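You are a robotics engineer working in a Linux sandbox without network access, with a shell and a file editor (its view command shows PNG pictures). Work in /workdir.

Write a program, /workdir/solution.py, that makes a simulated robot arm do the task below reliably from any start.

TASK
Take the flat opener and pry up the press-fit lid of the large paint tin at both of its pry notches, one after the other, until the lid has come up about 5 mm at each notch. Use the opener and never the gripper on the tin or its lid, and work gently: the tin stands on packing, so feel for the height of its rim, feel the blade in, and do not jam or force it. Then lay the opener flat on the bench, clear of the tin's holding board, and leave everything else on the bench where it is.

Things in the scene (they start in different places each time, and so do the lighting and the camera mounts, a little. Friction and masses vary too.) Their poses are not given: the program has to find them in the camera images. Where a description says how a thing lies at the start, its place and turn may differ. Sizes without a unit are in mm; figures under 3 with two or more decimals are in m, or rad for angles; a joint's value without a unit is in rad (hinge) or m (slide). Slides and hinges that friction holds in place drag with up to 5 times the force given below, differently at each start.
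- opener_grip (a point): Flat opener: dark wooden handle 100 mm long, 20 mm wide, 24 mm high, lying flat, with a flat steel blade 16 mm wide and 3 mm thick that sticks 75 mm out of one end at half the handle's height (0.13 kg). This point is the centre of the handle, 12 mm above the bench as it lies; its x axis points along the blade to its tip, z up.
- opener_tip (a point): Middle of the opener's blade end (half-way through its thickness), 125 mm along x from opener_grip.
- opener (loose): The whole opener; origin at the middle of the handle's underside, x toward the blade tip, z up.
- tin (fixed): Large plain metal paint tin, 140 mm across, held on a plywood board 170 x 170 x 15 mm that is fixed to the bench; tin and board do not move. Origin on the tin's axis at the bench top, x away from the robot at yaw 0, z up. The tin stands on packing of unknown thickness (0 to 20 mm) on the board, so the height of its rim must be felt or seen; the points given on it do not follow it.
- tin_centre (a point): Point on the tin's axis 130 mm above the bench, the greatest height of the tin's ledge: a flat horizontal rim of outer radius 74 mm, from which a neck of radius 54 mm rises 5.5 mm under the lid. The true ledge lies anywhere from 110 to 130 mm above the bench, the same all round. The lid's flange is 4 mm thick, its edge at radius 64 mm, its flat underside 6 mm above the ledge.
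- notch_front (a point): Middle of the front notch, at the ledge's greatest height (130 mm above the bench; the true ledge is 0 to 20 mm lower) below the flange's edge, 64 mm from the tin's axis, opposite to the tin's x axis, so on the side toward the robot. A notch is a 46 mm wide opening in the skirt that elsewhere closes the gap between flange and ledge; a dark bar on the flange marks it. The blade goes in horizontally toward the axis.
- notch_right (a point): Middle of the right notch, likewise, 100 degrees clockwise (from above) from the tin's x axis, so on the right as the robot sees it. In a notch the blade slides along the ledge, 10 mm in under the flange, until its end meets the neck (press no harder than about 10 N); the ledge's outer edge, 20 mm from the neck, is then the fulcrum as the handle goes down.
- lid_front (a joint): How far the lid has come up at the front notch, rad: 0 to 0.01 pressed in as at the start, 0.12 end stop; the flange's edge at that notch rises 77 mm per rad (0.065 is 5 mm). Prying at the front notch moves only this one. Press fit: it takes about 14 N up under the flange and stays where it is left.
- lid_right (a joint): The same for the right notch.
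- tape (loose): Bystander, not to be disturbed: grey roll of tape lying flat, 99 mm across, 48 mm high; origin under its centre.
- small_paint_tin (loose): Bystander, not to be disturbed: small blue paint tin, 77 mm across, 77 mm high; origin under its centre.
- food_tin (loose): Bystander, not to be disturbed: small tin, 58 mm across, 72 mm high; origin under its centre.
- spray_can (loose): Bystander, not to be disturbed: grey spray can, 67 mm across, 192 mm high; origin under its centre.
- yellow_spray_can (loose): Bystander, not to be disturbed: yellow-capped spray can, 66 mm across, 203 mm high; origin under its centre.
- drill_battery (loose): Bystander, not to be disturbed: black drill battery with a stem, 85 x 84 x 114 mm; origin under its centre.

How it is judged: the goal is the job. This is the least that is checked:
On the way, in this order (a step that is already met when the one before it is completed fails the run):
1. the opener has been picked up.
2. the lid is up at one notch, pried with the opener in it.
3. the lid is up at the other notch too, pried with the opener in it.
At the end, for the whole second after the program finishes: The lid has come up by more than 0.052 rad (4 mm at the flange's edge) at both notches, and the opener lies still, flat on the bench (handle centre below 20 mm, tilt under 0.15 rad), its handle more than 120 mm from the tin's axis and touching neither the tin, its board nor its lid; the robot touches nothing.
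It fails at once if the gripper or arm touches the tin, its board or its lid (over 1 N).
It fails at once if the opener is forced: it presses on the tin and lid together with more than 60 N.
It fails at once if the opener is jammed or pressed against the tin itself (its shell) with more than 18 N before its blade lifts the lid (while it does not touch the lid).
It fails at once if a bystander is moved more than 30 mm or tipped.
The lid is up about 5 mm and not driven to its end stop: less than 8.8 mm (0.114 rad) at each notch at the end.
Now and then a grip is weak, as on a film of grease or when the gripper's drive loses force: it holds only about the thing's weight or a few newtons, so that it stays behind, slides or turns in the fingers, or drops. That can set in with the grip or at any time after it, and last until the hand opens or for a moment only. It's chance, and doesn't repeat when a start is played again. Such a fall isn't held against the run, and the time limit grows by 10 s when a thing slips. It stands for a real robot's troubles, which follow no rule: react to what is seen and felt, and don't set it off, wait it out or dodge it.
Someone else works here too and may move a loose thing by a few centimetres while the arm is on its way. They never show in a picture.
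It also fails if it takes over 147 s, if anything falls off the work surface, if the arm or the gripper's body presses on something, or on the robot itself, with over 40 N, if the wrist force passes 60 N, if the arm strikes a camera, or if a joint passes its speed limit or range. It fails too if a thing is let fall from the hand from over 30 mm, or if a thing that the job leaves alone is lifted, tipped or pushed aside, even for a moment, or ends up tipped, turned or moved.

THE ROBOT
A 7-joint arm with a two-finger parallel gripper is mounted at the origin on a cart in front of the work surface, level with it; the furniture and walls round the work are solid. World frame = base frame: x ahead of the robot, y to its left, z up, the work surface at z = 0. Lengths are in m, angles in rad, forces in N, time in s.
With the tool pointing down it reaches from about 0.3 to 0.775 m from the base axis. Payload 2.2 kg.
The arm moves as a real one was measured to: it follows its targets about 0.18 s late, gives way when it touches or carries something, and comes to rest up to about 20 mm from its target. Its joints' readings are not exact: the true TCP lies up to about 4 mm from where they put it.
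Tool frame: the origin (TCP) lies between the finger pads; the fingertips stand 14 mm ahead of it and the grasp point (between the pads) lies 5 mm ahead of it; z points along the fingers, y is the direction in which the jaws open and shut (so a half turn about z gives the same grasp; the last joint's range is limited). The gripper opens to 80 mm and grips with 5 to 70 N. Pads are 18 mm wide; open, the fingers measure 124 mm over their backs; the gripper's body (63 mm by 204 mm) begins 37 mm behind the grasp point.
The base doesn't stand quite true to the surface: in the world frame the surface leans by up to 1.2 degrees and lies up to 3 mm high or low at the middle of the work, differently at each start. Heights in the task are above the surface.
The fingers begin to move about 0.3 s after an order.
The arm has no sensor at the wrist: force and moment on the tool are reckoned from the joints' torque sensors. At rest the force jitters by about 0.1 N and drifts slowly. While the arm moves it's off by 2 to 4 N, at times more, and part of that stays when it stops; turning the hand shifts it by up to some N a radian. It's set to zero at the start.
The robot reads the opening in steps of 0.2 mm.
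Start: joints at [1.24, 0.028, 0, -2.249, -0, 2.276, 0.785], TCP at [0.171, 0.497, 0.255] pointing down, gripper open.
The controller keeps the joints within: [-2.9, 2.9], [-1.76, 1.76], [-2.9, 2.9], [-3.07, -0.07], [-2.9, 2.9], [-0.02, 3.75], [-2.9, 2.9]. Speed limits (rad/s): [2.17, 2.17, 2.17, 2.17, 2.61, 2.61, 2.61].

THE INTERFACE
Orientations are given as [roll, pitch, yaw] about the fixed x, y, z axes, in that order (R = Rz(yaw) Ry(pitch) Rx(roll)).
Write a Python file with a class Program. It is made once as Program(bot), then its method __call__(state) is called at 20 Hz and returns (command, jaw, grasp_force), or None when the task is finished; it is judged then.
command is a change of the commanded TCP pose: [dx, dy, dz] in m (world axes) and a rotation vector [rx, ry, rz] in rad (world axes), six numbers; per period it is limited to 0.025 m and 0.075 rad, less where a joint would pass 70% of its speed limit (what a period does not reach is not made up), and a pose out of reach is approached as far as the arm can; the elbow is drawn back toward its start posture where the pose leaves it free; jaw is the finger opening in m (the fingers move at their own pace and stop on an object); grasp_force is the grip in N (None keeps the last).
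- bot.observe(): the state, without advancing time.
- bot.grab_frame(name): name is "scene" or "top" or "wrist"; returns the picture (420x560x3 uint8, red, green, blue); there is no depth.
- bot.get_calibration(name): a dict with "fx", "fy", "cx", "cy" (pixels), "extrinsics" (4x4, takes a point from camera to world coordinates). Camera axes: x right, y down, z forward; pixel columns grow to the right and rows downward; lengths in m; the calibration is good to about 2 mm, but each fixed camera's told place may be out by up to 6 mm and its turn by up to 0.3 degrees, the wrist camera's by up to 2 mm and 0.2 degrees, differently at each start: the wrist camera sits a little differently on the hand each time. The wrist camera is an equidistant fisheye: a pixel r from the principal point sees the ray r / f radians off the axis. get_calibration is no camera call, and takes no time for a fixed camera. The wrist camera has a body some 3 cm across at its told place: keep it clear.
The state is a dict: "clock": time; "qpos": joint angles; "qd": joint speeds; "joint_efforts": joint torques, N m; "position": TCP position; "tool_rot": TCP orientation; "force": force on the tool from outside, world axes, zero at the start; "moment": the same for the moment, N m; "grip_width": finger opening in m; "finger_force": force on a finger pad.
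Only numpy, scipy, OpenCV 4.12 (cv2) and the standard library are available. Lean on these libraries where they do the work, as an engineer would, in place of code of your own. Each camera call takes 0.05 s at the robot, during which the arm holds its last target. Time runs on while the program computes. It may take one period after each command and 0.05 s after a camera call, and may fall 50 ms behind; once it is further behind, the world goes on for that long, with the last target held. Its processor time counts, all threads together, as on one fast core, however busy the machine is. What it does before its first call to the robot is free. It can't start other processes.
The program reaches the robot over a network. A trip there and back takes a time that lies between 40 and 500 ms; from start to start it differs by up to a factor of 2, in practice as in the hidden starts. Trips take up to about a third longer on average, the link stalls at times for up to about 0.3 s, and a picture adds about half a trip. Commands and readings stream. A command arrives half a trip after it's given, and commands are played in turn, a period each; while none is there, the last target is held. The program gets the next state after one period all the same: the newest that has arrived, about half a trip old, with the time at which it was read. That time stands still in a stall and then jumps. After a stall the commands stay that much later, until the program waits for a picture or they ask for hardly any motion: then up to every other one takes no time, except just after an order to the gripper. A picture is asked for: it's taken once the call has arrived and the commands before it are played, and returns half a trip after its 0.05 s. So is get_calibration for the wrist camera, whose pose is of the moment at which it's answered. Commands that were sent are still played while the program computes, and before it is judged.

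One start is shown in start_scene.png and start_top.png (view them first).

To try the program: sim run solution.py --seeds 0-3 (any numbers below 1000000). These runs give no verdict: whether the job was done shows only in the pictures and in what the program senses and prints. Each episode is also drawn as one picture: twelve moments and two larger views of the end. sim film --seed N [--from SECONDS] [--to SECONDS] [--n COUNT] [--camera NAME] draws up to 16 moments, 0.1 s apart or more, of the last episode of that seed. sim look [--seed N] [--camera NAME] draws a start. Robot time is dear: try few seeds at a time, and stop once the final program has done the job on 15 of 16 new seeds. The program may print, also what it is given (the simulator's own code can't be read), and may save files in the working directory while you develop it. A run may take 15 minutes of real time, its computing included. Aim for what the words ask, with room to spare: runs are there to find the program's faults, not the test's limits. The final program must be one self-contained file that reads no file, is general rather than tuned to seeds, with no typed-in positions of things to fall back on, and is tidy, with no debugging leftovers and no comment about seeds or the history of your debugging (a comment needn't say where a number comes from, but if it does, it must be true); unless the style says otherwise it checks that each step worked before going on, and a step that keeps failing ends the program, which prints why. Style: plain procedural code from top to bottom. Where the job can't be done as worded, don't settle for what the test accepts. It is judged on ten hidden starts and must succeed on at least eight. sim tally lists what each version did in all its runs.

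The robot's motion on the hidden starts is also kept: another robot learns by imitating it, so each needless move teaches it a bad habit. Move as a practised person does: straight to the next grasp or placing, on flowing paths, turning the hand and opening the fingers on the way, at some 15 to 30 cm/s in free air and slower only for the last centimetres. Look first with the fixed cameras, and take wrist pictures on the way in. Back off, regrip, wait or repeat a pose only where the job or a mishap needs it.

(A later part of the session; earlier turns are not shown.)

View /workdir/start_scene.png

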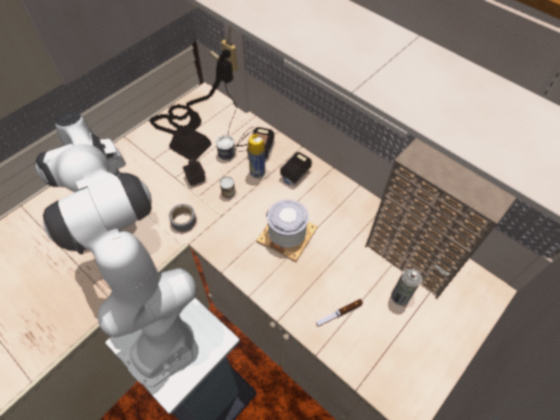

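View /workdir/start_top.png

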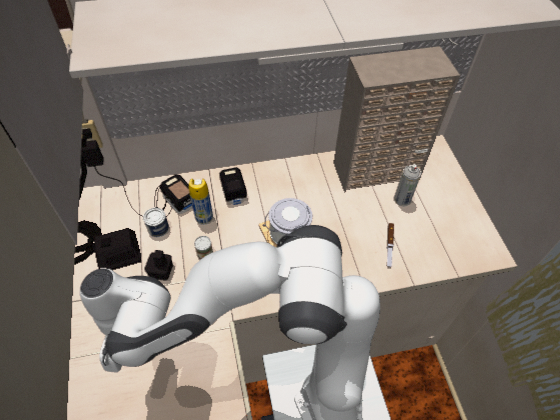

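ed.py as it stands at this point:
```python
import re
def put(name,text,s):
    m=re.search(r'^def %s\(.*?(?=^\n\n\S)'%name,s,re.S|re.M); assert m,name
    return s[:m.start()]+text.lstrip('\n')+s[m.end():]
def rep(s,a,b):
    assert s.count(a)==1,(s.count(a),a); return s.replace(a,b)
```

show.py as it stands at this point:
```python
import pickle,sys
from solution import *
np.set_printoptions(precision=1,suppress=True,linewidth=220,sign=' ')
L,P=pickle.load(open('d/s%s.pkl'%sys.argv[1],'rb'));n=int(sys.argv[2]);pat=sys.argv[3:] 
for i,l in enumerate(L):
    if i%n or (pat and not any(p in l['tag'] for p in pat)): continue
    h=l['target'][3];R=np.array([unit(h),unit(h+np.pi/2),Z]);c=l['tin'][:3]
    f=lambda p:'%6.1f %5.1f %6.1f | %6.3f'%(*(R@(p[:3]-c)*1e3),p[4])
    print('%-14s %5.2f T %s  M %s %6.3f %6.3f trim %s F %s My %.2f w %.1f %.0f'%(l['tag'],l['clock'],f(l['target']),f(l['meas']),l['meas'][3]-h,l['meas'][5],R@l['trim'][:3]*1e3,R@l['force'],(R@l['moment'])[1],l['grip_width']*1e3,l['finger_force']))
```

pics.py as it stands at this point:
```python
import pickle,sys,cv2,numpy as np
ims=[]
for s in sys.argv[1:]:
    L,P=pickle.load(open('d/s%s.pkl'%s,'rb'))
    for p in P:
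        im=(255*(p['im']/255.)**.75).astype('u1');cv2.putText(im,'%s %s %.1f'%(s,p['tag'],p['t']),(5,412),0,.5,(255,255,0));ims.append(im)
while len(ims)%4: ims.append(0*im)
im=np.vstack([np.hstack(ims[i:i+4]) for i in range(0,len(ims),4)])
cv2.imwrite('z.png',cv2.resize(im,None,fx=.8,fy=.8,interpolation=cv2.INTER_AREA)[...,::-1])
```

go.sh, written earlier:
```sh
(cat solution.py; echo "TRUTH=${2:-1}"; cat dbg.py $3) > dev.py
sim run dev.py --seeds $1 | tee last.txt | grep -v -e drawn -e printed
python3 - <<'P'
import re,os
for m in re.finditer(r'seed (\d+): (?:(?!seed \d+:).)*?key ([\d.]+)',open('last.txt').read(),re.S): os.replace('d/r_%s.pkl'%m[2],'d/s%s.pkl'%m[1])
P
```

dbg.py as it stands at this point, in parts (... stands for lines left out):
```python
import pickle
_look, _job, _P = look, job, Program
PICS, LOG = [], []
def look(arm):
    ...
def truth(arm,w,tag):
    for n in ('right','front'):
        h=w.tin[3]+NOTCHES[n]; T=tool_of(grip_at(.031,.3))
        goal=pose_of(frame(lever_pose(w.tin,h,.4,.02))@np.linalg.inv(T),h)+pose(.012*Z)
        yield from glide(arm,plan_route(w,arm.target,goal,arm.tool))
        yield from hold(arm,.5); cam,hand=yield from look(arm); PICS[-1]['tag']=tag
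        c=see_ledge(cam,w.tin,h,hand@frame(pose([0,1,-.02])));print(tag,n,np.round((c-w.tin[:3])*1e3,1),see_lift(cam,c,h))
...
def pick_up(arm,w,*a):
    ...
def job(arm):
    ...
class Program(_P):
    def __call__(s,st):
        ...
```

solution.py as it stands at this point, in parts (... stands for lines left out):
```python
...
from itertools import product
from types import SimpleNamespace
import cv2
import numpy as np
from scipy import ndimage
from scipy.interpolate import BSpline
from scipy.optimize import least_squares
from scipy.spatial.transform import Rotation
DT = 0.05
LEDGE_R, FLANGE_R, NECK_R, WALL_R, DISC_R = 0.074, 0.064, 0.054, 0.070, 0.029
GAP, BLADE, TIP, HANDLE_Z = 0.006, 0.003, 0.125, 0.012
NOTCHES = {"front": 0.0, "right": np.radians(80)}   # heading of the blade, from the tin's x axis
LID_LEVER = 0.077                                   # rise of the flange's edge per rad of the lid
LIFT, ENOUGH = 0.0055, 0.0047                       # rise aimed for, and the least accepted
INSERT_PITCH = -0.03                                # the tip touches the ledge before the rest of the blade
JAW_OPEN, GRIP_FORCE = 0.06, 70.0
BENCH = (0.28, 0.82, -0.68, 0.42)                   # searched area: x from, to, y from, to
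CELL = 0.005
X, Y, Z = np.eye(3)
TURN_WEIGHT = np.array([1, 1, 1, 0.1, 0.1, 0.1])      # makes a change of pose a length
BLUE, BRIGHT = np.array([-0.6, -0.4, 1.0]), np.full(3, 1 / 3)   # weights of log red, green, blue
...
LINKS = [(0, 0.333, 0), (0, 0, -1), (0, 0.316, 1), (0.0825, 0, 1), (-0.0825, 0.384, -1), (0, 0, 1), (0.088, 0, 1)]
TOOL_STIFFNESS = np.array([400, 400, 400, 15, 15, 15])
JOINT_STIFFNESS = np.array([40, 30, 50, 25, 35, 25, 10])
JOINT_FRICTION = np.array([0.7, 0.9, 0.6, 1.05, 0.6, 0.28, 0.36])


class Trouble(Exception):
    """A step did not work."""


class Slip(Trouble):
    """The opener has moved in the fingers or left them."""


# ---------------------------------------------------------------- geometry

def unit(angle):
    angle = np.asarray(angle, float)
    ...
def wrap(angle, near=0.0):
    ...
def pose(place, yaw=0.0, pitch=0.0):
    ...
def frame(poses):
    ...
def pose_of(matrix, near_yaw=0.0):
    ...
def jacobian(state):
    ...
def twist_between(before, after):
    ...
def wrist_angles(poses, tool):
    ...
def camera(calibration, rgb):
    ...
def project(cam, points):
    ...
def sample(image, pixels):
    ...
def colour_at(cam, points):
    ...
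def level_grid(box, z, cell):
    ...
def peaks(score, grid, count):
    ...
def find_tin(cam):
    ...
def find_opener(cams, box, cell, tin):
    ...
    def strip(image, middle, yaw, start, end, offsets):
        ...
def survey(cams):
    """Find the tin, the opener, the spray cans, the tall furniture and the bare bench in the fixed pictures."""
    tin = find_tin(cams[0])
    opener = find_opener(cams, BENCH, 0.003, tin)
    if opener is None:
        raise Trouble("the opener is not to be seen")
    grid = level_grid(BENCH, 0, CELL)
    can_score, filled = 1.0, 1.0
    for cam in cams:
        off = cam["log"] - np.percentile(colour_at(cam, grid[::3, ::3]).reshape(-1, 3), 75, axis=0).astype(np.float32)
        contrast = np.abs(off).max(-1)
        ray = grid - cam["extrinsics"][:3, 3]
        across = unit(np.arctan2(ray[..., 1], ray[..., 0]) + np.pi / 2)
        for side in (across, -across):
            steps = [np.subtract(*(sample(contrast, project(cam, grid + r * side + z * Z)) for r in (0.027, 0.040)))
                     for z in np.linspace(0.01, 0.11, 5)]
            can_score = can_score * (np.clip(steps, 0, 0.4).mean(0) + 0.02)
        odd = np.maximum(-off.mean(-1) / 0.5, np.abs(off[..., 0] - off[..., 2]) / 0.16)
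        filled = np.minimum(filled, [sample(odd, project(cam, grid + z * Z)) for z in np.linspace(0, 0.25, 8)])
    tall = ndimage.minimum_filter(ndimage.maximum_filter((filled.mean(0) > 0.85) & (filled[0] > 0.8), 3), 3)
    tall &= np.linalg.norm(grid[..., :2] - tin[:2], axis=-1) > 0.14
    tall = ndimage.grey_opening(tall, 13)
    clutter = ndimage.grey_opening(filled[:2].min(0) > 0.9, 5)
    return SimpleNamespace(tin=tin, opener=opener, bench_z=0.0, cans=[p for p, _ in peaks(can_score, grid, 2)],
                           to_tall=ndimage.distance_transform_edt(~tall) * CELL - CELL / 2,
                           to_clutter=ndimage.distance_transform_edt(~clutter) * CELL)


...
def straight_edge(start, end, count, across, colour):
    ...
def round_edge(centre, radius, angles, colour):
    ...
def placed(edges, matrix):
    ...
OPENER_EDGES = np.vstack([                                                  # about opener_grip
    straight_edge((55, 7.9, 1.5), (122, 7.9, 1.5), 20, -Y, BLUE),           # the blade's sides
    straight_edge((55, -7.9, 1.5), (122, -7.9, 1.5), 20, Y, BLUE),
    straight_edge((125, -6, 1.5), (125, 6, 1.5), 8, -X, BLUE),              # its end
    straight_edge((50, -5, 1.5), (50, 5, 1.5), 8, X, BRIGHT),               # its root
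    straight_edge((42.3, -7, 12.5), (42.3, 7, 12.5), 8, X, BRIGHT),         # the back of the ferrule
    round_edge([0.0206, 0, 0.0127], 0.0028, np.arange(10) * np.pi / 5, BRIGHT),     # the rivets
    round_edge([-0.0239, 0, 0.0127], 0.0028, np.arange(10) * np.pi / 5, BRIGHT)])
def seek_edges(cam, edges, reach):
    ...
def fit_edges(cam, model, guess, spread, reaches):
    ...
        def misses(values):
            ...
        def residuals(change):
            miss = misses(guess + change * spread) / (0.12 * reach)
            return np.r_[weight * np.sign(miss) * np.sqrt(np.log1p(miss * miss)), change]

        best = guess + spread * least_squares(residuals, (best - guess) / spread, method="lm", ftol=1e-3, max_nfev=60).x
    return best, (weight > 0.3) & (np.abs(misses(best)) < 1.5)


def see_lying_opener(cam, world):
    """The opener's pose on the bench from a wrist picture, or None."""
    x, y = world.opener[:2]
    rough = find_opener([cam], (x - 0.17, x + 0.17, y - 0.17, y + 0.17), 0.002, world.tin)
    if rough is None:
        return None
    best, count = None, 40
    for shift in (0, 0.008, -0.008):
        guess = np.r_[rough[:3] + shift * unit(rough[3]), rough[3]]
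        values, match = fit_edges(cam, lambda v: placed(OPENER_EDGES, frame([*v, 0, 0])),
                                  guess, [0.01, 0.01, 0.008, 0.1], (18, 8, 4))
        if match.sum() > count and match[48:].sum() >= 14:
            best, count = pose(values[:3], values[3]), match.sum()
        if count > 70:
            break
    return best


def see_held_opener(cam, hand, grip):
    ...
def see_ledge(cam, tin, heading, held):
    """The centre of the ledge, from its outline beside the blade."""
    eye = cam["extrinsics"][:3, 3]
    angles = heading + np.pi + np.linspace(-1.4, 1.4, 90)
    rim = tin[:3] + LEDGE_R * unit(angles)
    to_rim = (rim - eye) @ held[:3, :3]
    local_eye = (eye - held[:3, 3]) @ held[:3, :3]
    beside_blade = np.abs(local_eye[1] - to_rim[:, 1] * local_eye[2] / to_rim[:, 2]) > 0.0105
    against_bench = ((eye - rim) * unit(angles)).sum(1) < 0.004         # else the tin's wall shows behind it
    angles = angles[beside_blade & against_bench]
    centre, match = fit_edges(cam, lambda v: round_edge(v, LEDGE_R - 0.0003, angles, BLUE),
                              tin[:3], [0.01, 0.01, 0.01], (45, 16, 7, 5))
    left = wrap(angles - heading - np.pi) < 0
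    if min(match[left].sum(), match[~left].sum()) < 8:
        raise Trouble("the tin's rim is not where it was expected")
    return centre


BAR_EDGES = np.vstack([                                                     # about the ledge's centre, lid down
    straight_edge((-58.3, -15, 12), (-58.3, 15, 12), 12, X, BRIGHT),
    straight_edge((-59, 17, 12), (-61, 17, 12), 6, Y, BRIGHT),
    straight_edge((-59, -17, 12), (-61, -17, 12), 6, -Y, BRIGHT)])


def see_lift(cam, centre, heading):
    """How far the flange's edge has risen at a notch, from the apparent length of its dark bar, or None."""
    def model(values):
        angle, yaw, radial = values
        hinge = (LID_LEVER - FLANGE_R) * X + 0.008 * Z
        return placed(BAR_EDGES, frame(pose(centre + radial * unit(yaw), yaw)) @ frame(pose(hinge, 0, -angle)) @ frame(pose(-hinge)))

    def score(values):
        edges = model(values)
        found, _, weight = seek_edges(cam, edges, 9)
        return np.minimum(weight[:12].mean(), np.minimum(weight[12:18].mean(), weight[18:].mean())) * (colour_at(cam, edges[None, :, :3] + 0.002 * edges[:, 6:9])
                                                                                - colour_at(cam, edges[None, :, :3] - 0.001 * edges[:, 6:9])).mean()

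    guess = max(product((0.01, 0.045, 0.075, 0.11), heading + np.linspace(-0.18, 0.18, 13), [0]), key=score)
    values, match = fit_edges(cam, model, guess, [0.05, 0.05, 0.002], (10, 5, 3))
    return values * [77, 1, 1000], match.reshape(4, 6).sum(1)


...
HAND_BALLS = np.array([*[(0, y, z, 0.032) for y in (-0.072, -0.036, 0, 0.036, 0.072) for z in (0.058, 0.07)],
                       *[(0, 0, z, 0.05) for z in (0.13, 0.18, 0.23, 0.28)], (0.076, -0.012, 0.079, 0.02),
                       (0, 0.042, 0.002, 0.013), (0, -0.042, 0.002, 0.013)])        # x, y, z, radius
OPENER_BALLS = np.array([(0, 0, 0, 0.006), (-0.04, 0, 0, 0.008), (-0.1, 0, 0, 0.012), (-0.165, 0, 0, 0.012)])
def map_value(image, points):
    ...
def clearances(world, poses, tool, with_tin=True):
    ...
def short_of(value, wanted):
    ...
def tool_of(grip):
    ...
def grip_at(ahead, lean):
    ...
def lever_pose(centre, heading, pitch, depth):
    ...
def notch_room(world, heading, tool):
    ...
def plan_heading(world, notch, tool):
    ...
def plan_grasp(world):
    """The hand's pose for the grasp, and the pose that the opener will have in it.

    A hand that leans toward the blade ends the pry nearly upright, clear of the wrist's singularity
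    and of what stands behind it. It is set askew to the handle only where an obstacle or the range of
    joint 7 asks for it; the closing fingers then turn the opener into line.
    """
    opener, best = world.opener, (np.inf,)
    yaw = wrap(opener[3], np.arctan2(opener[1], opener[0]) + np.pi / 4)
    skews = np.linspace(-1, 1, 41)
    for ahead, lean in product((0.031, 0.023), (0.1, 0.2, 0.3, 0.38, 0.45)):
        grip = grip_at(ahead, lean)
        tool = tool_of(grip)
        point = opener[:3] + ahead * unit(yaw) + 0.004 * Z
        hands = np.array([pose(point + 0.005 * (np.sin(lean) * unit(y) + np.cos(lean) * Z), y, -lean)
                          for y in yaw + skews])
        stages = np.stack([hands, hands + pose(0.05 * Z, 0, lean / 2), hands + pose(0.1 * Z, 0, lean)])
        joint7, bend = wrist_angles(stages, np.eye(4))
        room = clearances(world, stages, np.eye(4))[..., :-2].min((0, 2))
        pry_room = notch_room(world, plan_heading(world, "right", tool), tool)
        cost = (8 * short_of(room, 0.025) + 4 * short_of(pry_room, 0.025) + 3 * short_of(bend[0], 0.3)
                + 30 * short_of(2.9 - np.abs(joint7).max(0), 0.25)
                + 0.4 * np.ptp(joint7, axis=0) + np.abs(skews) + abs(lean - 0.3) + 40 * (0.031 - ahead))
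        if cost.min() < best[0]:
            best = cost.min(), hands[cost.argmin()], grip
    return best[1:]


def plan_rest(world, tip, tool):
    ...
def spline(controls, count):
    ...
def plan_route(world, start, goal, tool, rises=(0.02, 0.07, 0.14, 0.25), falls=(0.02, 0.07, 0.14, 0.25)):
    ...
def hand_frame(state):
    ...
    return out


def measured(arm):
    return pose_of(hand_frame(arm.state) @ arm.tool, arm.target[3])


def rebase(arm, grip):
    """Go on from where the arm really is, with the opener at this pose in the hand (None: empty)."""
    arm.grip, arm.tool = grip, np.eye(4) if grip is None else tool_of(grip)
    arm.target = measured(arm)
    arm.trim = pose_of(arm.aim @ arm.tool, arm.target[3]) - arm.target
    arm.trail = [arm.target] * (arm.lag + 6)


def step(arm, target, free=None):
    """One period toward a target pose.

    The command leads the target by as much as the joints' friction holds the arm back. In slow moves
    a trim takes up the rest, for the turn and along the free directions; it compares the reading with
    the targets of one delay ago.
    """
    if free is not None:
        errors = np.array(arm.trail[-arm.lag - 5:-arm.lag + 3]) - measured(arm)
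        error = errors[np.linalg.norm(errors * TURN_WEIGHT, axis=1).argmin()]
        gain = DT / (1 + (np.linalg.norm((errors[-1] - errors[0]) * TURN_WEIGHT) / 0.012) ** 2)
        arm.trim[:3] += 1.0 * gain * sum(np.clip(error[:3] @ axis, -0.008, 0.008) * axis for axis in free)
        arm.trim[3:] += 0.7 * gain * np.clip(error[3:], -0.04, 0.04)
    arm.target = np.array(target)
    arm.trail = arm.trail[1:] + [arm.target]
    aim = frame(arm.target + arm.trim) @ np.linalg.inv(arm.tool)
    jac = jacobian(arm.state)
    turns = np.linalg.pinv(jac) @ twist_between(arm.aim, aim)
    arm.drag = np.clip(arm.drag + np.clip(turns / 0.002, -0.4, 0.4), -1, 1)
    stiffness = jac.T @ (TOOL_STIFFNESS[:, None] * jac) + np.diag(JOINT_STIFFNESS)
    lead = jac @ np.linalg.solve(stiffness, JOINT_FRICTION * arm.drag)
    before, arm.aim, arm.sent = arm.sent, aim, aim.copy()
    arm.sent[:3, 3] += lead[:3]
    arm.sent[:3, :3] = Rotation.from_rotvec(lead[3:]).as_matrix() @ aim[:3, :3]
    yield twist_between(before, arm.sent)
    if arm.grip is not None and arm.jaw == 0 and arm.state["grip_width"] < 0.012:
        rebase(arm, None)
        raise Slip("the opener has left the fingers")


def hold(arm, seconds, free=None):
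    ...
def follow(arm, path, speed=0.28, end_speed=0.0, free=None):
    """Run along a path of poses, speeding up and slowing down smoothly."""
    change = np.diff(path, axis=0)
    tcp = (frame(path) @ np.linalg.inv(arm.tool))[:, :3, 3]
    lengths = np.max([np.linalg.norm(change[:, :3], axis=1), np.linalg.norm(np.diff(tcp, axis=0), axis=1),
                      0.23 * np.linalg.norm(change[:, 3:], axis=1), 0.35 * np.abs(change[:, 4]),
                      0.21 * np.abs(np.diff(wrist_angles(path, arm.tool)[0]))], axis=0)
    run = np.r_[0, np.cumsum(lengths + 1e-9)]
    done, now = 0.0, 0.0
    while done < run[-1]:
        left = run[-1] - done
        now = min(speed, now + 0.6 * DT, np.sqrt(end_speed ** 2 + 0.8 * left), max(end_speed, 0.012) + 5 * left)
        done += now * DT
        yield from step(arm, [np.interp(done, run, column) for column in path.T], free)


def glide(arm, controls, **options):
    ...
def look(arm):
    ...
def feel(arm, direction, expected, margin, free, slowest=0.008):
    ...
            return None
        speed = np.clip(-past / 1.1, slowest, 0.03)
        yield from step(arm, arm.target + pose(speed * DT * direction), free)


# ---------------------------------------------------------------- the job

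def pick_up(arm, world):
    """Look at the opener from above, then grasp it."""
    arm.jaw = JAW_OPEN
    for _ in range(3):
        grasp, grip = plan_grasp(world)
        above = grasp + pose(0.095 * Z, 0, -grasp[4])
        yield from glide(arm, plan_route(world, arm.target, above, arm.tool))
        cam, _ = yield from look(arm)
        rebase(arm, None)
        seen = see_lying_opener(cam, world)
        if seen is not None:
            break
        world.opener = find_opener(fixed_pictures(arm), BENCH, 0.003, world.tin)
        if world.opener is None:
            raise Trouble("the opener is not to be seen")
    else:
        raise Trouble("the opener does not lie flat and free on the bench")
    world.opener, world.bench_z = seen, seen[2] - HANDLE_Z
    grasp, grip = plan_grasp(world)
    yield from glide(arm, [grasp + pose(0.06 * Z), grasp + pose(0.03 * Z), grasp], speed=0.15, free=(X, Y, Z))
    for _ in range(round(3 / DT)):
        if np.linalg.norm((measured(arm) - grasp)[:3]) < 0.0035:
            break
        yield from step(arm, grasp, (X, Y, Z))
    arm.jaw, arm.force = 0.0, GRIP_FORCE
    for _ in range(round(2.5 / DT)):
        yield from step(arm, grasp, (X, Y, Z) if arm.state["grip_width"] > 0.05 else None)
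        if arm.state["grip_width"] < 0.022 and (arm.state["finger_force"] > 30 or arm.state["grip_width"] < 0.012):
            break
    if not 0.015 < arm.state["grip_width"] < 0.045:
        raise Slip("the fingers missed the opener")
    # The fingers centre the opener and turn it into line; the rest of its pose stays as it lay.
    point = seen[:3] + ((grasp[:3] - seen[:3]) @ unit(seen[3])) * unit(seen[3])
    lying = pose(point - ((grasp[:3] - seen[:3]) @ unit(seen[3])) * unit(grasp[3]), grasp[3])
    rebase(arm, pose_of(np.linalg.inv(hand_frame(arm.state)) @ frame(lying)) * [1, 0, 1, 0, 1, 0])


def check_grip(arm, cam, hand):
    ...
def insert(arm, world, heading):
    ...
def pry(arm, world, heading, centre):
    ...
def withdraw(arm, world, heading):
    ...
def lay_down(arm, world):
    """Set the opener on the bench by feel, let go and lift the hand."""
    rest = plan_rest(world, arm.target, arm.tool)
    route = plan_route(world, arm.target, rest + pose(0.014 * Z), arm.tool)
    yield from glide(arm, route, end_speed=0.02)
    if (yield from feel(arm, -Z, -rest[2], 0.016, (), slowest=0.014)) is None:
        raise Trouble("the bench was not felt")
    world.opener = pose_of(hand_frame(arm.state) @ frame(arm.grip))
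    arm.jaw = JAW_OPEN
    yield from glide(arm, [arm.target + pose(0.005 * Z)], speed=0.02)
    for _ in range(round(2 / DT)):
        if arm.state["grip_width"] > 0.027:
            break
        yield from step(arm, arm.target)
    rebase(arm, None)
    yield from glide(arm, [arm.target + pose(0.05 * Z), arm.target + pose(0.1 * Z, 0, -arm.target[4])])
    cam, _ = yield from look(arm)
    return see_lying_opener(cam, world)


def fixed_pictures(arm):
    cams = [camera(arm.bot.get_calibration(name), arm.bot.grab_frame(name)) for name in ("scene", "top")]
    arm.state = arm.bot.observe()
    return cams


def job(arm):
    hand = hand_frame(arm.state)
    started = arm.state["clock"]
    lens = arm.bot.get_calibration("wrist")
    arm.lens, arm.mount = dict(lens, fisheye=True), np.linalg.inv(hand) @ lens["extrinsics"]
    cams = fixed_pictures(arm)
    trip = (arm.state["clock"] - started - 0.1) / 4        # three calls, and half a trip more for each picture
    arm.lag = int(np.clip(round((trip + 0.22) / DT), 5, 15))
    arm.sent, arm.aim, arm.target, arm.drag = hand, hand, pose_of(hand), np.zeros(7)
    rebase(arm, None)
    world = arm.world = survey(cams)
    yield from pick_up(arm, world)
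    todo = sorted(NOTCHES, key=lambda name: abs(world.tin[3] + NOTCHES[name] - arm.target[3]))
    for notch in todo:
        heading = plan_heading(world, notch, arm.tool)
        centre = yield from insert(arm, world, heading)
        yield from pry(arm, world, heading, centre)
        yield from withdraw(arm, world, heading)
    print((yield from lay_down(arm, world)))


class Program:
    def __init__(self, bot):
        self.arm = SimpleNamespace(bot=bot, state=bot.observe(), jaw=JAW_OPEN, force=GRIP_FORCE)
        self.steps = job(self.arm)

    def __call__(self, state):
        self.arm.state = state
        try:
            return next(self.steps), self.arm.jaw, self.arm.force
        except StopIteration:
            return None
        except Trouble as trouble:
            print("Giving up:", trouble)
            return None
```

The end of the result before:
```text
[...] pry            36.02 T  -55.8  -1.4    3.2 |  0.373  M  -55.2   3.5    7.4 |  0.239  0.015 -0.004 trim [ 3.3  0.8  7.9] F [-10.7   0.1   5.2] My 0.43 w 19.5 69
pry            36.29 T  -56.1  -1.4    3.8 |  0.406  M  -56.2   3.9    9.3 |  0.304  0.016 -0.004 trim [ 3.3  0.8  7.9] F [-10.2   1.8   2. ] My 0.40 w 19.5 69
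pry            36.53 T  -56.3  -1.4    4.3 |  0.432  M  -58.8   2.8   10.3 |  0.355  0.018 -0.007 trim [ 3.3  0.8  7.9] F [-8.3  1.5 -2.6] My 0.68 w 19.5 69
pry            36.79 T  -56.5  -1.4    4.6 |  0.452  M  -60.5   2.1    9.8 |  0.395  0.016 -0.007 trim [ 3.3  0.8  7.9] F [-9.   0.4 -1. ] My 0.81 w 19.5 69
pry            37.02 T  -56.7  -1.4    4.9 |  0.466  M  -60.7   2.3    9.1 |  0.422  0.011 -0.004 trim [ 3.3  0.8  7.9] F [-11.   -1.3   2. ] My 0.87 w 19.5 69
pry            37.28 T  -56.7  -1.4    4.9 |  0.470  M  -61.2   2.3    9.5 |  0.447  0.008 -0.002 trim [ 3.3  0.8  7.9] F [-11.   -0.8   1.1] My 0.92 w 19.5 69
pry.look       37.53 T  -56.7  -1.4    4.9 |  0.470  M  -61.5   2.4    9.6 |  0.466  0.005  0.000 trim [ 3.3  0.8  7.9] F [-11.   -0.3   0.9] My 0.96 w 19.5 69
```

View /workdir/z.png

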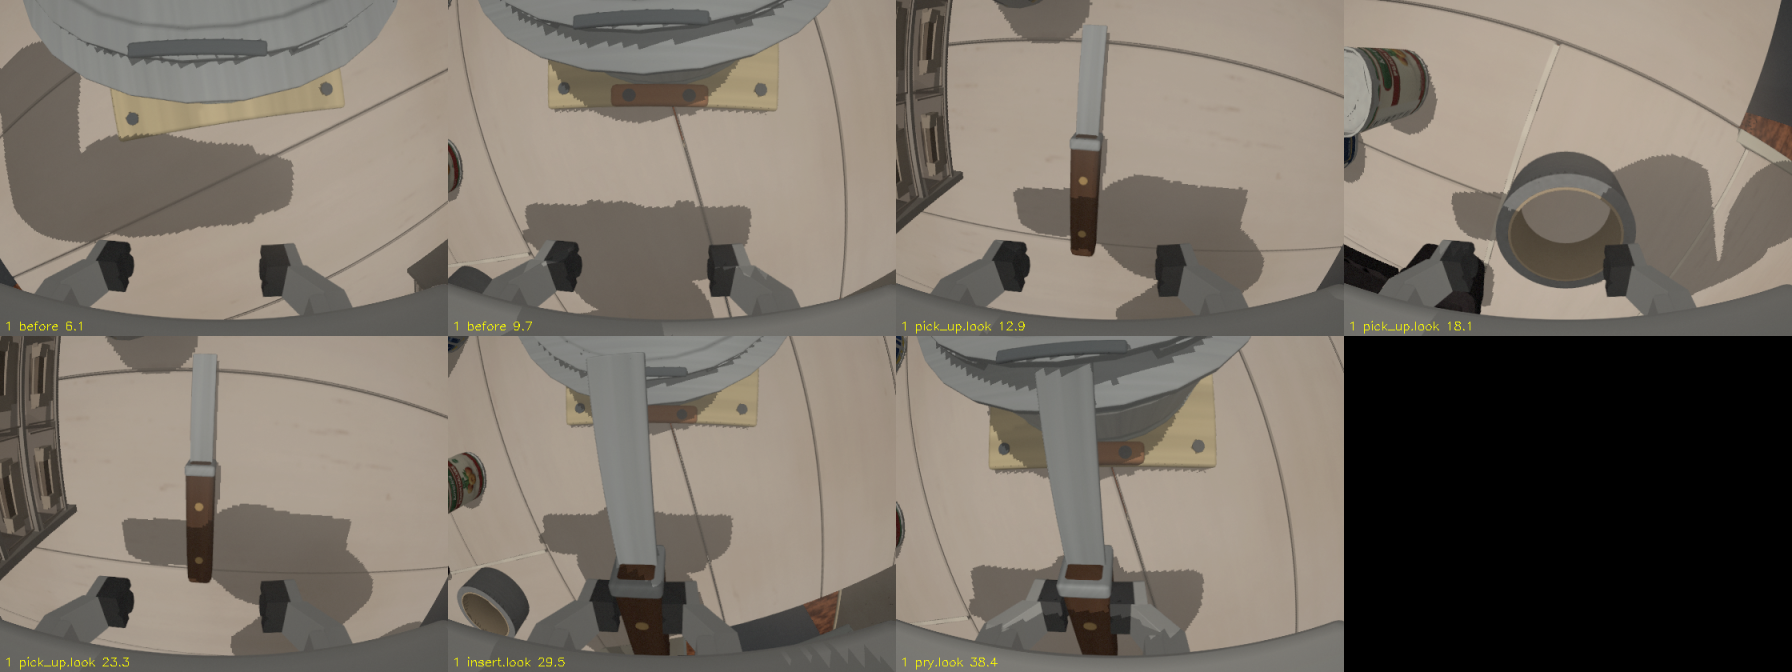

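```bash
cd /workdir; cat > t13.py <<'E'
import pickle,time
from solution import *
np.set_printoptions(precision=4,suppress=True,linewidth=220)
L,P=pickle.load(open('d/s1.pkl','rb'));p=P[2];cam=camera(p['cal'],p['im'])
x,y=p['opener'][:2]
r=find_opener([cam],(x-.17,x+.17,y-.17,y+.17),.002,p['tin']);print(r)
for sh in (0,.008,-.008):
  v,m=fit_edges(cam,lambda v:placed(OPENER_EDGES,frame([*v,0,0])),np.r_[r[:3]+sh*unit(r[3]),r[3]],[.01,.01,.008,.1],(18,8,4));print(v,m.astype(int))
p=P[-1];cam=camera(p['cal'],p['im'])
g=see_held_opener(cam,p['hand'],p['grip']);print(g,p['grip'],P[-2]['grip'], tool_of(g)[:3,3]-tool_of(p['grip'])[:3,3])
print(see_lift(cam,p['tin'][:3],p['tin'][3]))
for p in P: print(p['tag'],p['qd'])
E
python3 t13.py
```

```text
None
Traceback (most recent call last):
  File "/workdir/t13.py", line 8, in <module>
    v,m=fit_edges(cam,lambda v:placed(OPENER_EDGES,frame([*v,0,0])),np.r_[r[:3]+sh*unit(r[3]),r[3]],[.01,.01,.008,.1],(18,8,4));print(v,m.astype(int))
                                                                          ~^^^^
TypeError: 'NoneType' object is not subscriptable
```

```bash
cd /workdir; cat > t14.py <<'E'
import pickle,time
from solution import *
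L,P=pickle.load(open('d/s1.pkl','rb'));o=[]
for p in (P[2],P[4]):
  cam=camera(p['cal'],p['im']);x,y=p['opener'][:2]
  grid=level_grid((x-.17,x+.17,y-.17,y+.17),.018,.002)
  view = colour_at(cam, grid);raw=np.exp(view)/200
  view -= np.median(view[::3, ::3].reshape(-1, 3), 0)
  brown = np.clip(-view.mean(-1) / 0.6, 0, 1) * np.clip((view[..., 0] - view[..., 2]) / 0.2, 0, 1)
  o.append(np.hstack([raw]+[np.dstack([a]*3) for a in(brown,-view.mean(-1)/1.5,(view[...,0]-view[...,2])/.6+.3,(view[...,0]-view[...,1])/.4+.3)]))
cv2.imwrite('z.png',cv2.resize((np.vstack(o).clip(0,1)*255).astype('u1'),None,fx=2,fy=2)[...,::-1])
E
python3 t14.py
```

View /workdir/z.png

```text
Traceback (most recent call last):
  File "/workdir/t14.py", line 11, in <module>
    cv2.imwrite('z.png',cv2.resize((np.vstack(o).clip(0,1)*255).astype('u1'),None,fx=2,fy=2)[...,::-1])
                                    ~~~~~~~~~^^^
ValueError: all the input array dimensions except for the concatenation axis must match exactly, but along dimension 1, the array at index 0 has size 850 and the array at index 1 has size 855
```

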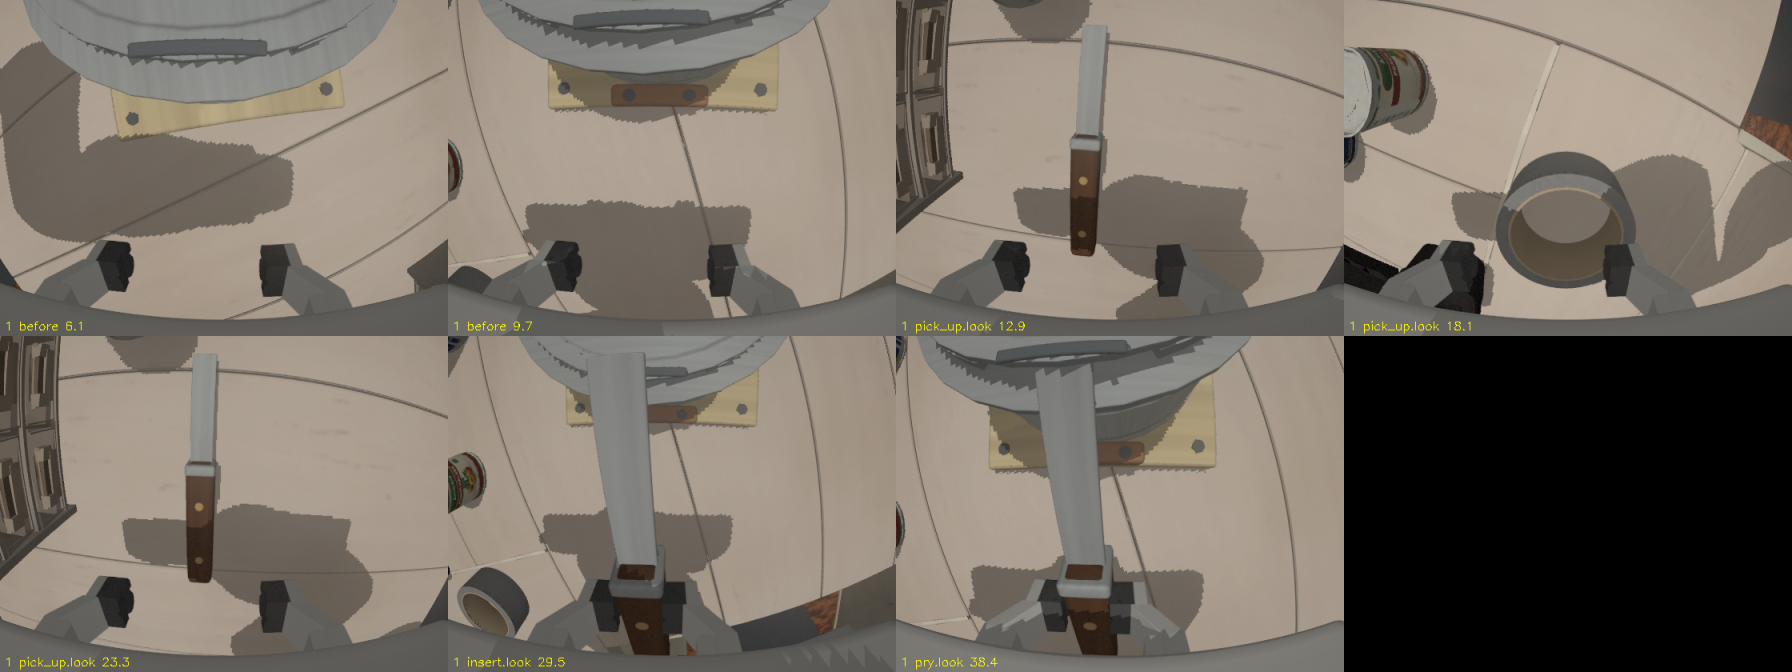

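```bash
cd /workdir; sed -i 's/,.018,.002)/,.018,.002)[:170,:170]/' t14.py; python3 t14.py
```

View /workdir/z.png

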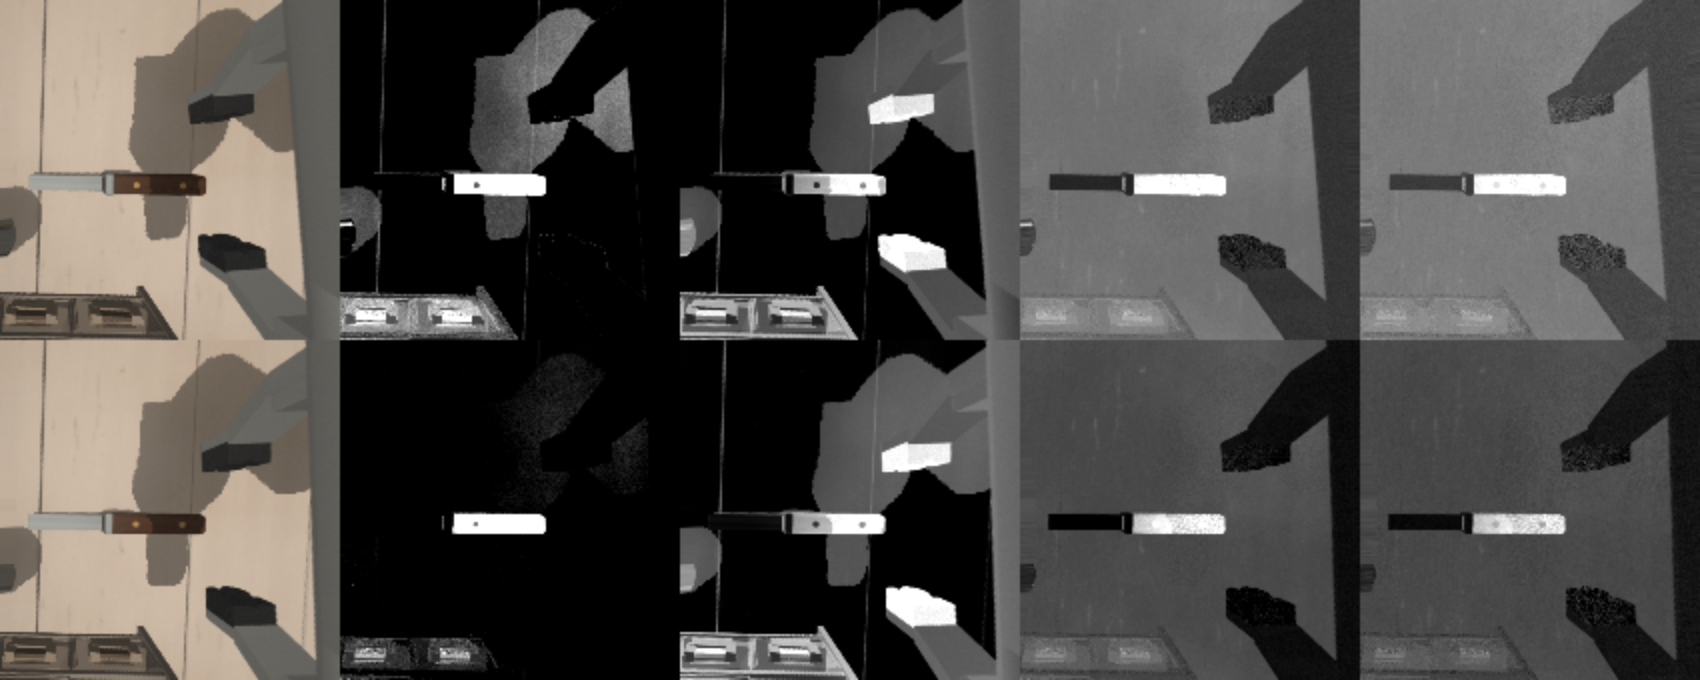

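```bash
cd /workdir; python3 - <<'E'
from ed import *
s=open('solution.py').read()
s=put('find_opener','''
def find_opener(cams, box, cell):
    """Rough pose of the lying opener, a brown bar with steel at one end, or None."""
    grid = level_grid(box, 0.018, cell)
    offsets = np.mgrid[-0.075:0.076:cell, -0.075:0.076:cell]
    offsets -= offsets[:, offsets.shape[1] // 2, offsets.shape[2] // 2, None, None]

    def strip(image, middle, yaw, start, end, sides):
        points = (middle + np.linspace(start, end, 15)[:, None, None] * unit(yaw)
                  + np.array(sides)[:, None] * unit(yaw + np.pi / 2))
        return sample(image, (points[..., 1::-1] - [box[2], box[0]]) / cell).mean()

    best = (0.8, None)
    for cam in cams:
        view = colour_at(cam, grid)
        light, blue = view.mean(-1), (view @ BLUE).astype(np.float32)
        light, blue = light - np.percentile(light, 70), blue - np.median(blue)
        brown = np.clip(-light / 0.6, 0, 1) * np.clip(-blue / 0.15, 0, 1)
        steel = 0.8 * np.clip(blue / 0.12, 0, 1) + 0.2 * np.clip(np.abs(light) / 0.3, 0, 1)
        yaws, scores = np.arange(20) * np.pi / 20, []
        for yaw in yaws:
            along, across = (np.abs(np.tensordot(unit(a)[:2], offsets, 1)) for a in (yaw, yaw + np.pi / 2))
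            bar = (along < 0.046) & (across < 0.008)
            flanks = (along < 0.046) & (np.abs(across - 0.026) < 0.006)
            ends = (np.abs(along - 0.066) < 0.008) & (across < 0.008)
            scores.append(cv2.filter2D(brown, -1, bar / bar.sum() - flanks / flanks.sum() - ends / ends.sum() / 2))
        for place, handle in peaks(np.max(scores, 0), grid, 3):
            if handle < 0.5:
                break
            yaw = yaws[np.argmax(scores, 0)[(grid == place).all(-1)][0]]
            on_bar = ((np.abs((grid - place) @ unit(yaw)) < 0.06) & (brown > 0.6)
                      & (np.abs((grid - place) @ unit(yaw + np.pi / 2)) < 0.02))
            middle = grid[on_bar].mean(0)
            axis = np.linalg.svd(grid[on_bar] - middle, full_matrices=False)[2][0]
            for yaw in np.arctan2(axis[1], axis[0]) + np.array([0, np.pi]):
                blade = (strip(steel, middle, yaw, 0.06, 0.115, [-0.005, 0, 0.005])
                         - strip(steel, middle, yaw, 0.06, 0.115, [-0.022, 0.022]))
                if handle + blade > best[0]:
                    best = handle + blade, pose([*middle[:2], HANDLE_Z], yaw)
    return best[1]
''',s)
s=rep(s,"find_opener(cams, BENCH, 0.003, tin)","find_opener(cams, BENCH, 0.004)")
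s=put('see_lying_opener','''
def see_lying_opener(cam, near, slope=0.005):
    """The pose of the opener that lies near a place, from a wrist picture, or None; slope is its likely tilt."""
    rough = find_opener([cam], (near[0] - 0.17, near[0] + 0.17, near[1] - 0.17, near[1] + 0.17), 0.003)
    if rough is None:
        return None
    best, count = None, 40
    for shift in (0.006, 0, 0.014):
        values, match = fit_edges(cam, lambda v: placed(OPENER_EDGES, frame([*v, 0])), (rough + pose(shift * unit(rough[3])))[:5],
                                  [0.01, 0.01, 0.008, 0.1, slope], (18, 8, 4))
        if match.sum() > count and match[48:].sum() >= 14:
            best, count = np.r_[values, 0], match.sum()
        if count > 70:
            break
    return best
''',s)
s=put('see_ledge','''
def see_ledge(cam, tin, heading, opener, spread):
    """The centre of the ledge from its outline beside the blade, and whether that was seen on both sides."""
    eye = cam["extrinsics"][:3, 3]
    angles = heading + np.pi + np.linspace(-1.4, 1.4, 90)
    rays = tin[:3] + LEDGE_R * unit(angles) - eye
    local_rays, local_eye = rays @ opener[:3, :3], (eye - opener[:3, 3]) @ opener[:3, :3]
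    beside_blade = np.abs(local_eye[1] - local_rays[:, 1] * local_eye[2] / local_rays[:, 2]) > 0.0105
    against_bench = (rays * unit(angles)).sum(1) > 0.04 * rays[:, 2]        # else the tin's wall shows behind it
    angles = angles[beside_blade & against_bench]
    centre, match = fit_edges(cam, lambda v: round_edge(v, LEDGE_R - 0.0003, angles, BLUE), tin[:3], spread, (45, 16, 7, 5))
    left = wrap(angles - heading - np.pi) < 0
    return centre, min(match[left].sum(), match[~left].sum()) >= 6
''',s)
s=rep(s,"    return values * [77, 1, 1000], match.reshape(4, 6).sum(1)","    return values[0] * LID_LEVER if match[:12].sum() >= 8 and min(match[12:18].sum(), match[18:].sum()) >= 3 else None")
s=s.replace("-15, 12), (-58.3, 15, 12)","-15, 11.5), (-58.3, 15, 11.5)").replace("17, 12)","17, 11.5)")
s=put('rebase','''
def rebase(arm, grip):
    """Change the working frame, without moving: the opener has this pose in the hand (None: the hand is empty)."""
    tool = np.eye(4) if grip is None else tool_of(grip)
    arm.target = pose_of(frame(arm.target) @ np.linalg.inv(arm.tool) @ tool, arm.target[3])
    arm.trim = pose_of(arm.aim @ tool, arm.target[3]) - arm.target
    arm.grip, arm.tool, arm.trail = grip, tool, [arm.target] * (arm.lag + 6)
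''',s)
s=rep(s,"    done, now = 0.0, 0.0\n","    done, now = 0.0, np.linalg.norm((arm.trail[-1] - arm.trail[-2])[:3]) / DT\n")
s=rep(s,"        point = opener[:3] + ahead * unit(yaw) + 0.004 * Z\n        hands = np.array([pose(point + 0.005 * (np.sin(lean) * unit(y) + np.cos(lean) * Z), y, -lean)\n",
"        point, pitch = (frame(opener) @ [ahead, 0, 0.004, 1])[:3], opener[4] - lean\n        hands = np.array([pose(point + 0.005 * (np.cos(pitch) * Z - np.sin(pitch) * unit(y)), y, pitch)\n")
a=s.index("def pick_up(");b=s.index("class Program")
s=s[:a]+'''def fixed_pictures(arm):
    cams = [camera(arm.bot.get_calibration(name), arm.bot.grab_frame(name)) for name in ("scene", "top")]
    arm.state = arm.bot.observe()
    return cams


def travel(arm, world, goal, **options):
    yield from glide(arm, plan_route(world, arm.target, goal, arm.tool), **options)


def look_for_opener(arm, world, slope):
    """Go to above the place where the opener was last seen and measure its pose, or return None."""
    grasp, _ = plan_grasp(world)
    yield from travel(arm, world, grasp + pose(0.095 * Z, 0, -grasp[4]))
    cam, _ = yield from look(arm)
    return see_lying_opener(cam, world.opener, slope)


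def search(arm, world):
    """Find a lost opener roughly: from high above where it was, else with the arm out of the fixed cameras' view."""
    x, y = world.opener[:2]
    yield from travel(arm, world, pose([x, y, 0.26], arm.target[3]))
    cam, _ = yield from look(arm)
    found = find_opener([cam], (x - 0.2, x + 0.2, y - 0.2, y + 0.2), 0.003)
    if found is None:
        yield from travel(arm, world, arm.home)
        yield from hold(arm, 0.3)
        found = find_opener(fixed_pictures(arm), BENCH, 0.004)
    if found is None:
        raise Trouble("the opener is not to be seen")
    world.opener = found


def pick_up(arm, world, seen):
    """Grasp the opener, which the wrist camera has just seen at this pose."""
    world.opener = seen
    grasp, _ = plan_grasp(world)
    yield from glide(arm, [grasp + pose(0.06 * Z), grasp + pose(0.03 * Z), grasp], speed=0.18, free=(X, Y, Z))
    for _ in range(round(3 / DT)):
        if np.linalg.norm((measured(arm) - grasp)[:3]) < 0.006:
            break
        yield from step(arm, grasp, (X, Y, Z))
    arm.jaw, arm.force = 0.0, GRIP_FORCE
    for _ in range(round(2.5 / DT)):
        yield from step(arm, grasp, (X, Y, Z) if arm.state["grip_width"] > 0.05 else None)
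        if arm.state["finger_force"] > GRIP_FORCE / 2 or arm.state["grip_width"] < 0.012:
            break
    if arm.state["grip_width"] < 0.015 or arm.state["finger_force"] < GRIP_FORCE / 2:
        yield from let_go(arm)
        raise Trouble("the fingers got no firm hold of the opener")
    # The fingers centre the opener and turn it into line; the rest of its pose stays as it lay.
    hand = hand_frame(arm.state)
    ahead = (hand[:3, 3] - seen[:3]) @ unit(seen[3])
    lying = pose(seen[:3] + ahead * (unit(seen[3]) - unit(grasp[3])), grasp[3], seen[4])
    rebase(arm, pose_of(np.linalg.inv(hand) @ frame(lying)) * [1, 0, 1, 0, 1, 0])
    arm.slipped = False


def check_grip(arm, cam, hand):
    """The opener's pose in the hand as seen; notes whether it has slipped."""
    grip = see_held_opener(cam, hand, arm.grip)
    arm.slipped |= bool(grip is None or abs(grip[4] - arm.grip[4]) > 0.12 or np.linalg.norm((grip - arm.grip)[:3]) > 0.008
                        or arm.state["finger_force"] < GRIP_FORCE / 2)
    return arm.grip if grip is None else grip


def look_at_notch(arm, world, heading):
    """Bring the blade over the notch and measure both the ledge and the opener in one picture."""
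    watch = frame(pose(world.tin[:3] - 0.146 * unit(heading) + 0.045 * Z, heading)) @ arm.tool
    yield from travel(arm, world, pose_of(watch, heading))
    cam, hand = yield from look(arm)
    grip = check_grip(arm, cam, hand)
    if arm.slipped:
        raise Trouble("the opener has slipped in the fingers")
    rebase(arm, grip)
    world.tin[:3], seen = see_ledge(cam, world.tin, heading, hand @ frame(grip), [0.01, 0.01, 0.01])
    if not seen:
        raise Trouble("the tin's rim is not where it was expected")


def insert(arm, world, heading):
    """Feel for the ledge and slide the blade along it to the neck; returns the ledge's centre as felt."""
    inward, aside = unit(heading), unit(heading + np.pi / 2)
    over = lever_pose(world.tin, heading, INSERT_PITCH, (LEDGE_R - FLANGE_R) / 2 + 0.0005)
    yield from glide(arm, [over + pose(0.03 * Z), over + pose(0.017 * Z)], speed=0.15, end_speed=0.02, free=(X, Y))
    lower = yield from feel(arm, -Z, -over[2], 0.007, (X, Y))
    if lower is None or lower < -0.006:
        raise Trouble("the blade missed the ledge" if lower is None else "the blade came down on the lid")
    further = yield from feel(arm, inward, world.tin[:3] @ inward - NECK_R, 0.005, (aside,))
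    if further is None or further < -0.004:
        raise Trouble("the blade did not go in to the neck")
    return measured(arm)[:3] + NECK_R * inward - BLADE / 2 * Z


def pry(arm, world, heading, centre):
    """Turn the blade about the ledge's edge until the wrist camera shows the lid to be up."""
    inward = unit(heading)
    fulcrum, full_depth = centre - LEDGE_R * inward, LEDGE_R - NECK_R
    pitch, rate, wanted = arm.target[4], 0.0, LIFT
    press = (arm.target - lever_pose(centre, heading, pitch, full_depth))[:3]
    for _ in range(3):
        while True:
            tip = measured(arm)
            depth = np.clip((tip[:3] - fulcrum) @ frame(tip)[:3, 0], 0.014, 0.026)
            arm_of_lid = LID_LEVER + LEDGE_R - FLANGE_R - 0.9 * depth + 0.001
            goal = np.arcsin(np.clip((wanted * arm_of_lid / LID_LEVER + GAP - 0.9 * BLADE) / depth, 0, 0.6))
            if pitch > goal - 0.004:
                break
            rate = min(rate + 0.8 * DT, 0.3, 0.03 + 1.6 * (goal - pitch))
            pitch += rate * DT
            # Bear down so that the ledge, not the grip, takes the lid's moment, and inward, as the slope squeezes the blade out.
            share = np.clip(pitch / 0.3, 0, 1)
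            press += 0.2 * ((0.001 + 0.008 * share) * inward - (0.005 + 0.004 * share) * Z - press)
            yield from step(arm, lever_pose(centre, heading, pitch, full_depth) + pose(press), ())
        cam, hand = yield from look(arm)
        grip = check_grip(arm, cam, hand)
        ledge, _ = see_ledge(cam, world.tin, heading, hand @ frame(grip), [0.003, 0.003, 0.0005])
        lift = see_lift(cam, ledge, heading)
        tip = pose_of(hand @ tool_of(grip))
        felt = (tip[2] + 0.45 * BLADE - ledge[2] - GAP) * LID_LEVER / arm_of_lid
        print("DBG pry", np.round(grip - arm.grip, 4), np.round((ledge - world.tin[:3]) * 1e3, 1), np.round((centre - world.tin[:3]) * 1e3, 1), lift, felt, depth, pitch)
        if lift is None and not arm.slipped:
            lift = felt
        if lift is not None and lift > ENOUGH:
            return lift
        if arm.slipped:
            raise Trouble("the opener has slipped in the fingers")
        wanted, rate = wanted + min(LIFT - lift, 0.003), 0.0
    raise Trouble("the lid does not come up")


def withdraw(arm, world, heading):
    """Level the blade and draw it out from under the flange."""
    inward = unit(heading)
    pitch, reach = arm.target[4], measured(arm)[:3] @ inward - world.tin[:3] @ inward + LEDGE_R
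    out = lever_pose(world.tin, heading, min(pitch, 0.1), -0.002) + pose(0.002 * Z)
    halfway = lever_pose(world.tin, heading, (pitch + out[4]) / 2, 0.7 * reach)
    yield from glide(arm, [halfway, out], speed=0.15, end_speed=0.02)
    for _ in range(round(2.5 / DT)):
        if (world.tin[:3] - measured(arm)[:3]) @ inward > FLANGE_R - 0.001:
            return
        yield from step(arm, arm.target - pose(0.008 * DT * inward))
    raise Trouble("the blade is stuck in the notch")


def open_notch(arm, world, notch):
    heading = plan_heading(world, notch, arm.tool)
    yield from look_at_notch(arm, world, heading)
    try:
        centre = yield from insert(arm, world, heading)
        world.lifts[notch] = yield from pry(arm, world, heading, centre)
    except Trouble:
        if arm.grip is not None:
            yield from withdraw(arm, world, heading)
        raise
    yield from withdraw(arm, world, heading)


def let_go(arm):
    """Open the fingers and lift the hand off the opener."""
    arm.jaw = JAW_OPEN
    rebase(arm, None)
    for _ in range(round(2 / DT)):
        if arm.state["grip_width"] > 0.022:
            break
        eased = arm.target.copy()
        eased[2] += 0.15 * (measured(arm)[2] - eased[2])
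        yield from step(arm, eased)
    yield from glide(arm, [arm.target + pose(0.05 * Z), arm.target + pose(0.095 * Z, 0, -arm.target[4])])


def lay_down(arm, world):
    """Set the opener on the bench by feel and let go; returns its pose as then seen, or None."""
    rest = plan_rest(world, arm.target, arm.tool)
    yield from travel(arm, world, rest + pose((0.065 if arm.slipped else 0.016) * Z), end_speed=0.03)
    lower = yield from feel(arm, -Z, -rest[2], 0.02, (), slowest=0.014)
    if lower is not None and lower < -0.01:
        arm.force = 6.0         # one end touches first: a light grip lets the opener swing down flat
        yield from hold(arm, 0.4)
        lower = yield from feel(arm, -Z, -rest[2], 0.02, (), slowest=0.014)
    if lower is None and measured(arm)[2] > rest[2] + 0.015:
        raise Trouble("the bench was not felt")
    world.opener = pose_of(hand_frame(arm.state) @ frame(arm.grip))
    yield from let_go(arm)
    cam, _ = yield from look(arm)
    return see_lying_opener(cam, world.opener, 0.05)


def lies_clear(world, opener):
    ends = (frame(opener) @ np.array([[x, 0, 0, 1] for x in np.linspace(-0.05, TIP, 8)]).T).T[:, :3] - world.tin[:3]
    off_board = np.abs(ends @ np.array([unit(world.tin[3]), unit(world.tin[3] + np.pi / 2)]).T).max(1).min() > 0.1
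    return off_board and abs(opener[4]) < 0.1 and np.linalg.norm(opener[:2] - world.tin[:2]) > 0.13


def job(arm):
    arm.aim = arm.sent = hand_frame(arm.state)
    arm.target = arm.home = pose_of(arm.aim)
    started = arm.state["clock"]
    lens = arm.bot.get_calibration("wrist")
    arm.lens, arm.mount = dict(lens, fisheye=True), np.linalg.inv(arm.aim) @ lens["extrinsics"]
    cams = fixed_pictures(arm)
    trip = (arm.state["clock"] - started - 0.1) / 4        # three calls, and half a trip more for each picture
    arm.lag = int(np.clip(round((trip + 0.22) / DT), 5, 15))
    rebase(arm, None)
    world = arm.world = survey(cams)

    seen, lost, slope, failures = None, False, 0.005, 0
    while True:
        todo = [notch for notch in NOTCHES if notch not in world.lifts]
        try:
            if arm.grip is not None and todo and not arm.slipped:
                yield from open_notch(arm, world, min(todo, key=lambda n: abs(world.tin[3] + NOTCHES[n] - arm.target[3])))
            elif arm.grip is not None:
                seen = yield from lay_down(arm, world)
            elif lost:
                yield from search(arm, world)
                lost = False
            elif seen is None:
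                seen = yield from look_for_opener(arm, world, slope)
                lost = seen is None
                if lost:
                    raise Trouble("the opener is not lying where it was expected")
            elif todo or not lies_clear(world, seen):
                if slope < 0.1:
                    world.bench_z = seen[2] - HANDLE_Z
                last_seen, seen = seen, None
                yield from pick_up(arm, world, last_seen)
            else:
                print("Done. The lid is up by", ", ".join(f"{1000 * v:.1f} mm ({n})" for n, v in world.lifts.items()))
                return
        except Trouble as trouble:
            print(f"At {arm.state['clock']:.1f} s: {trouble}.")
            failures += 1
            if failures > 6:
                print("Giving up: too many steps have failed.")
                return
            if isinstance(trouble, Dropped):
                world.opener, lost, slope = trouble.args[1], True, 0.15


'''+s[b:]
s=rep(s,'''class Slip(Trouble):
    """The opener has moved in the fingers or left them."""''','''class Dropped(Trouble):
    """The opener has left the fingers."""''')
s=rep(s,'''        rebase(arm, None)
        raise Slip("the opener has left the fingers")''','''        arm.jaw = JAW_OPEN
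        rebase(arm, None)
        raise Dropped("the opener has left the fingers")''')
s=rep(s,"trouble.args[1], True","measured(arm), True")
s=rep(s,"bench_z=0.0,","bench_z=0.0, lifts={},")
s=rep(s,"jaw=JAW_OPEN, force=GRIP_FORCE)","jaw=JAW_OPEN, force=GRIP_FORCE,\n                                   tool=np.eye(4), drag=np.zeros(7), slipped=False)")
s=rep(s,'''        except Trouble as trouble:
            print("Giving up:", trouble)''','''        except Trouble as trouble:
            print(f"Giving up: {trouble}.")''')
s=s.replace("LID_LEVER + LEDGE_R - FLANGE_R - 0.9 * depth + 0.001","LID_LEVER + LEDGE_R - FLANGE_R - 0.85 * depth")
open('solution.py','w').write(s)
s=open('dbg.py').read()
s=s.replace("c=see_ledge(cam,w.tin,h,hand@frame(pose([0,1,-.02])))","c,_=see_ledge(cam,w.tin,h,hand@frame(pose([0,1,-.02])),[.01]*3)").replace("+pose(.012*Z)","+pose(.016*Z+.008*unit(h))")
open('dbg.py','w').write(s)
E
python3 t11.py | cut -c1-75,130-; sh go.sh 1 1; python3 show.py 1 5 insert pry withdraw lay| cut -c1-200; python3 pics.py 1
```

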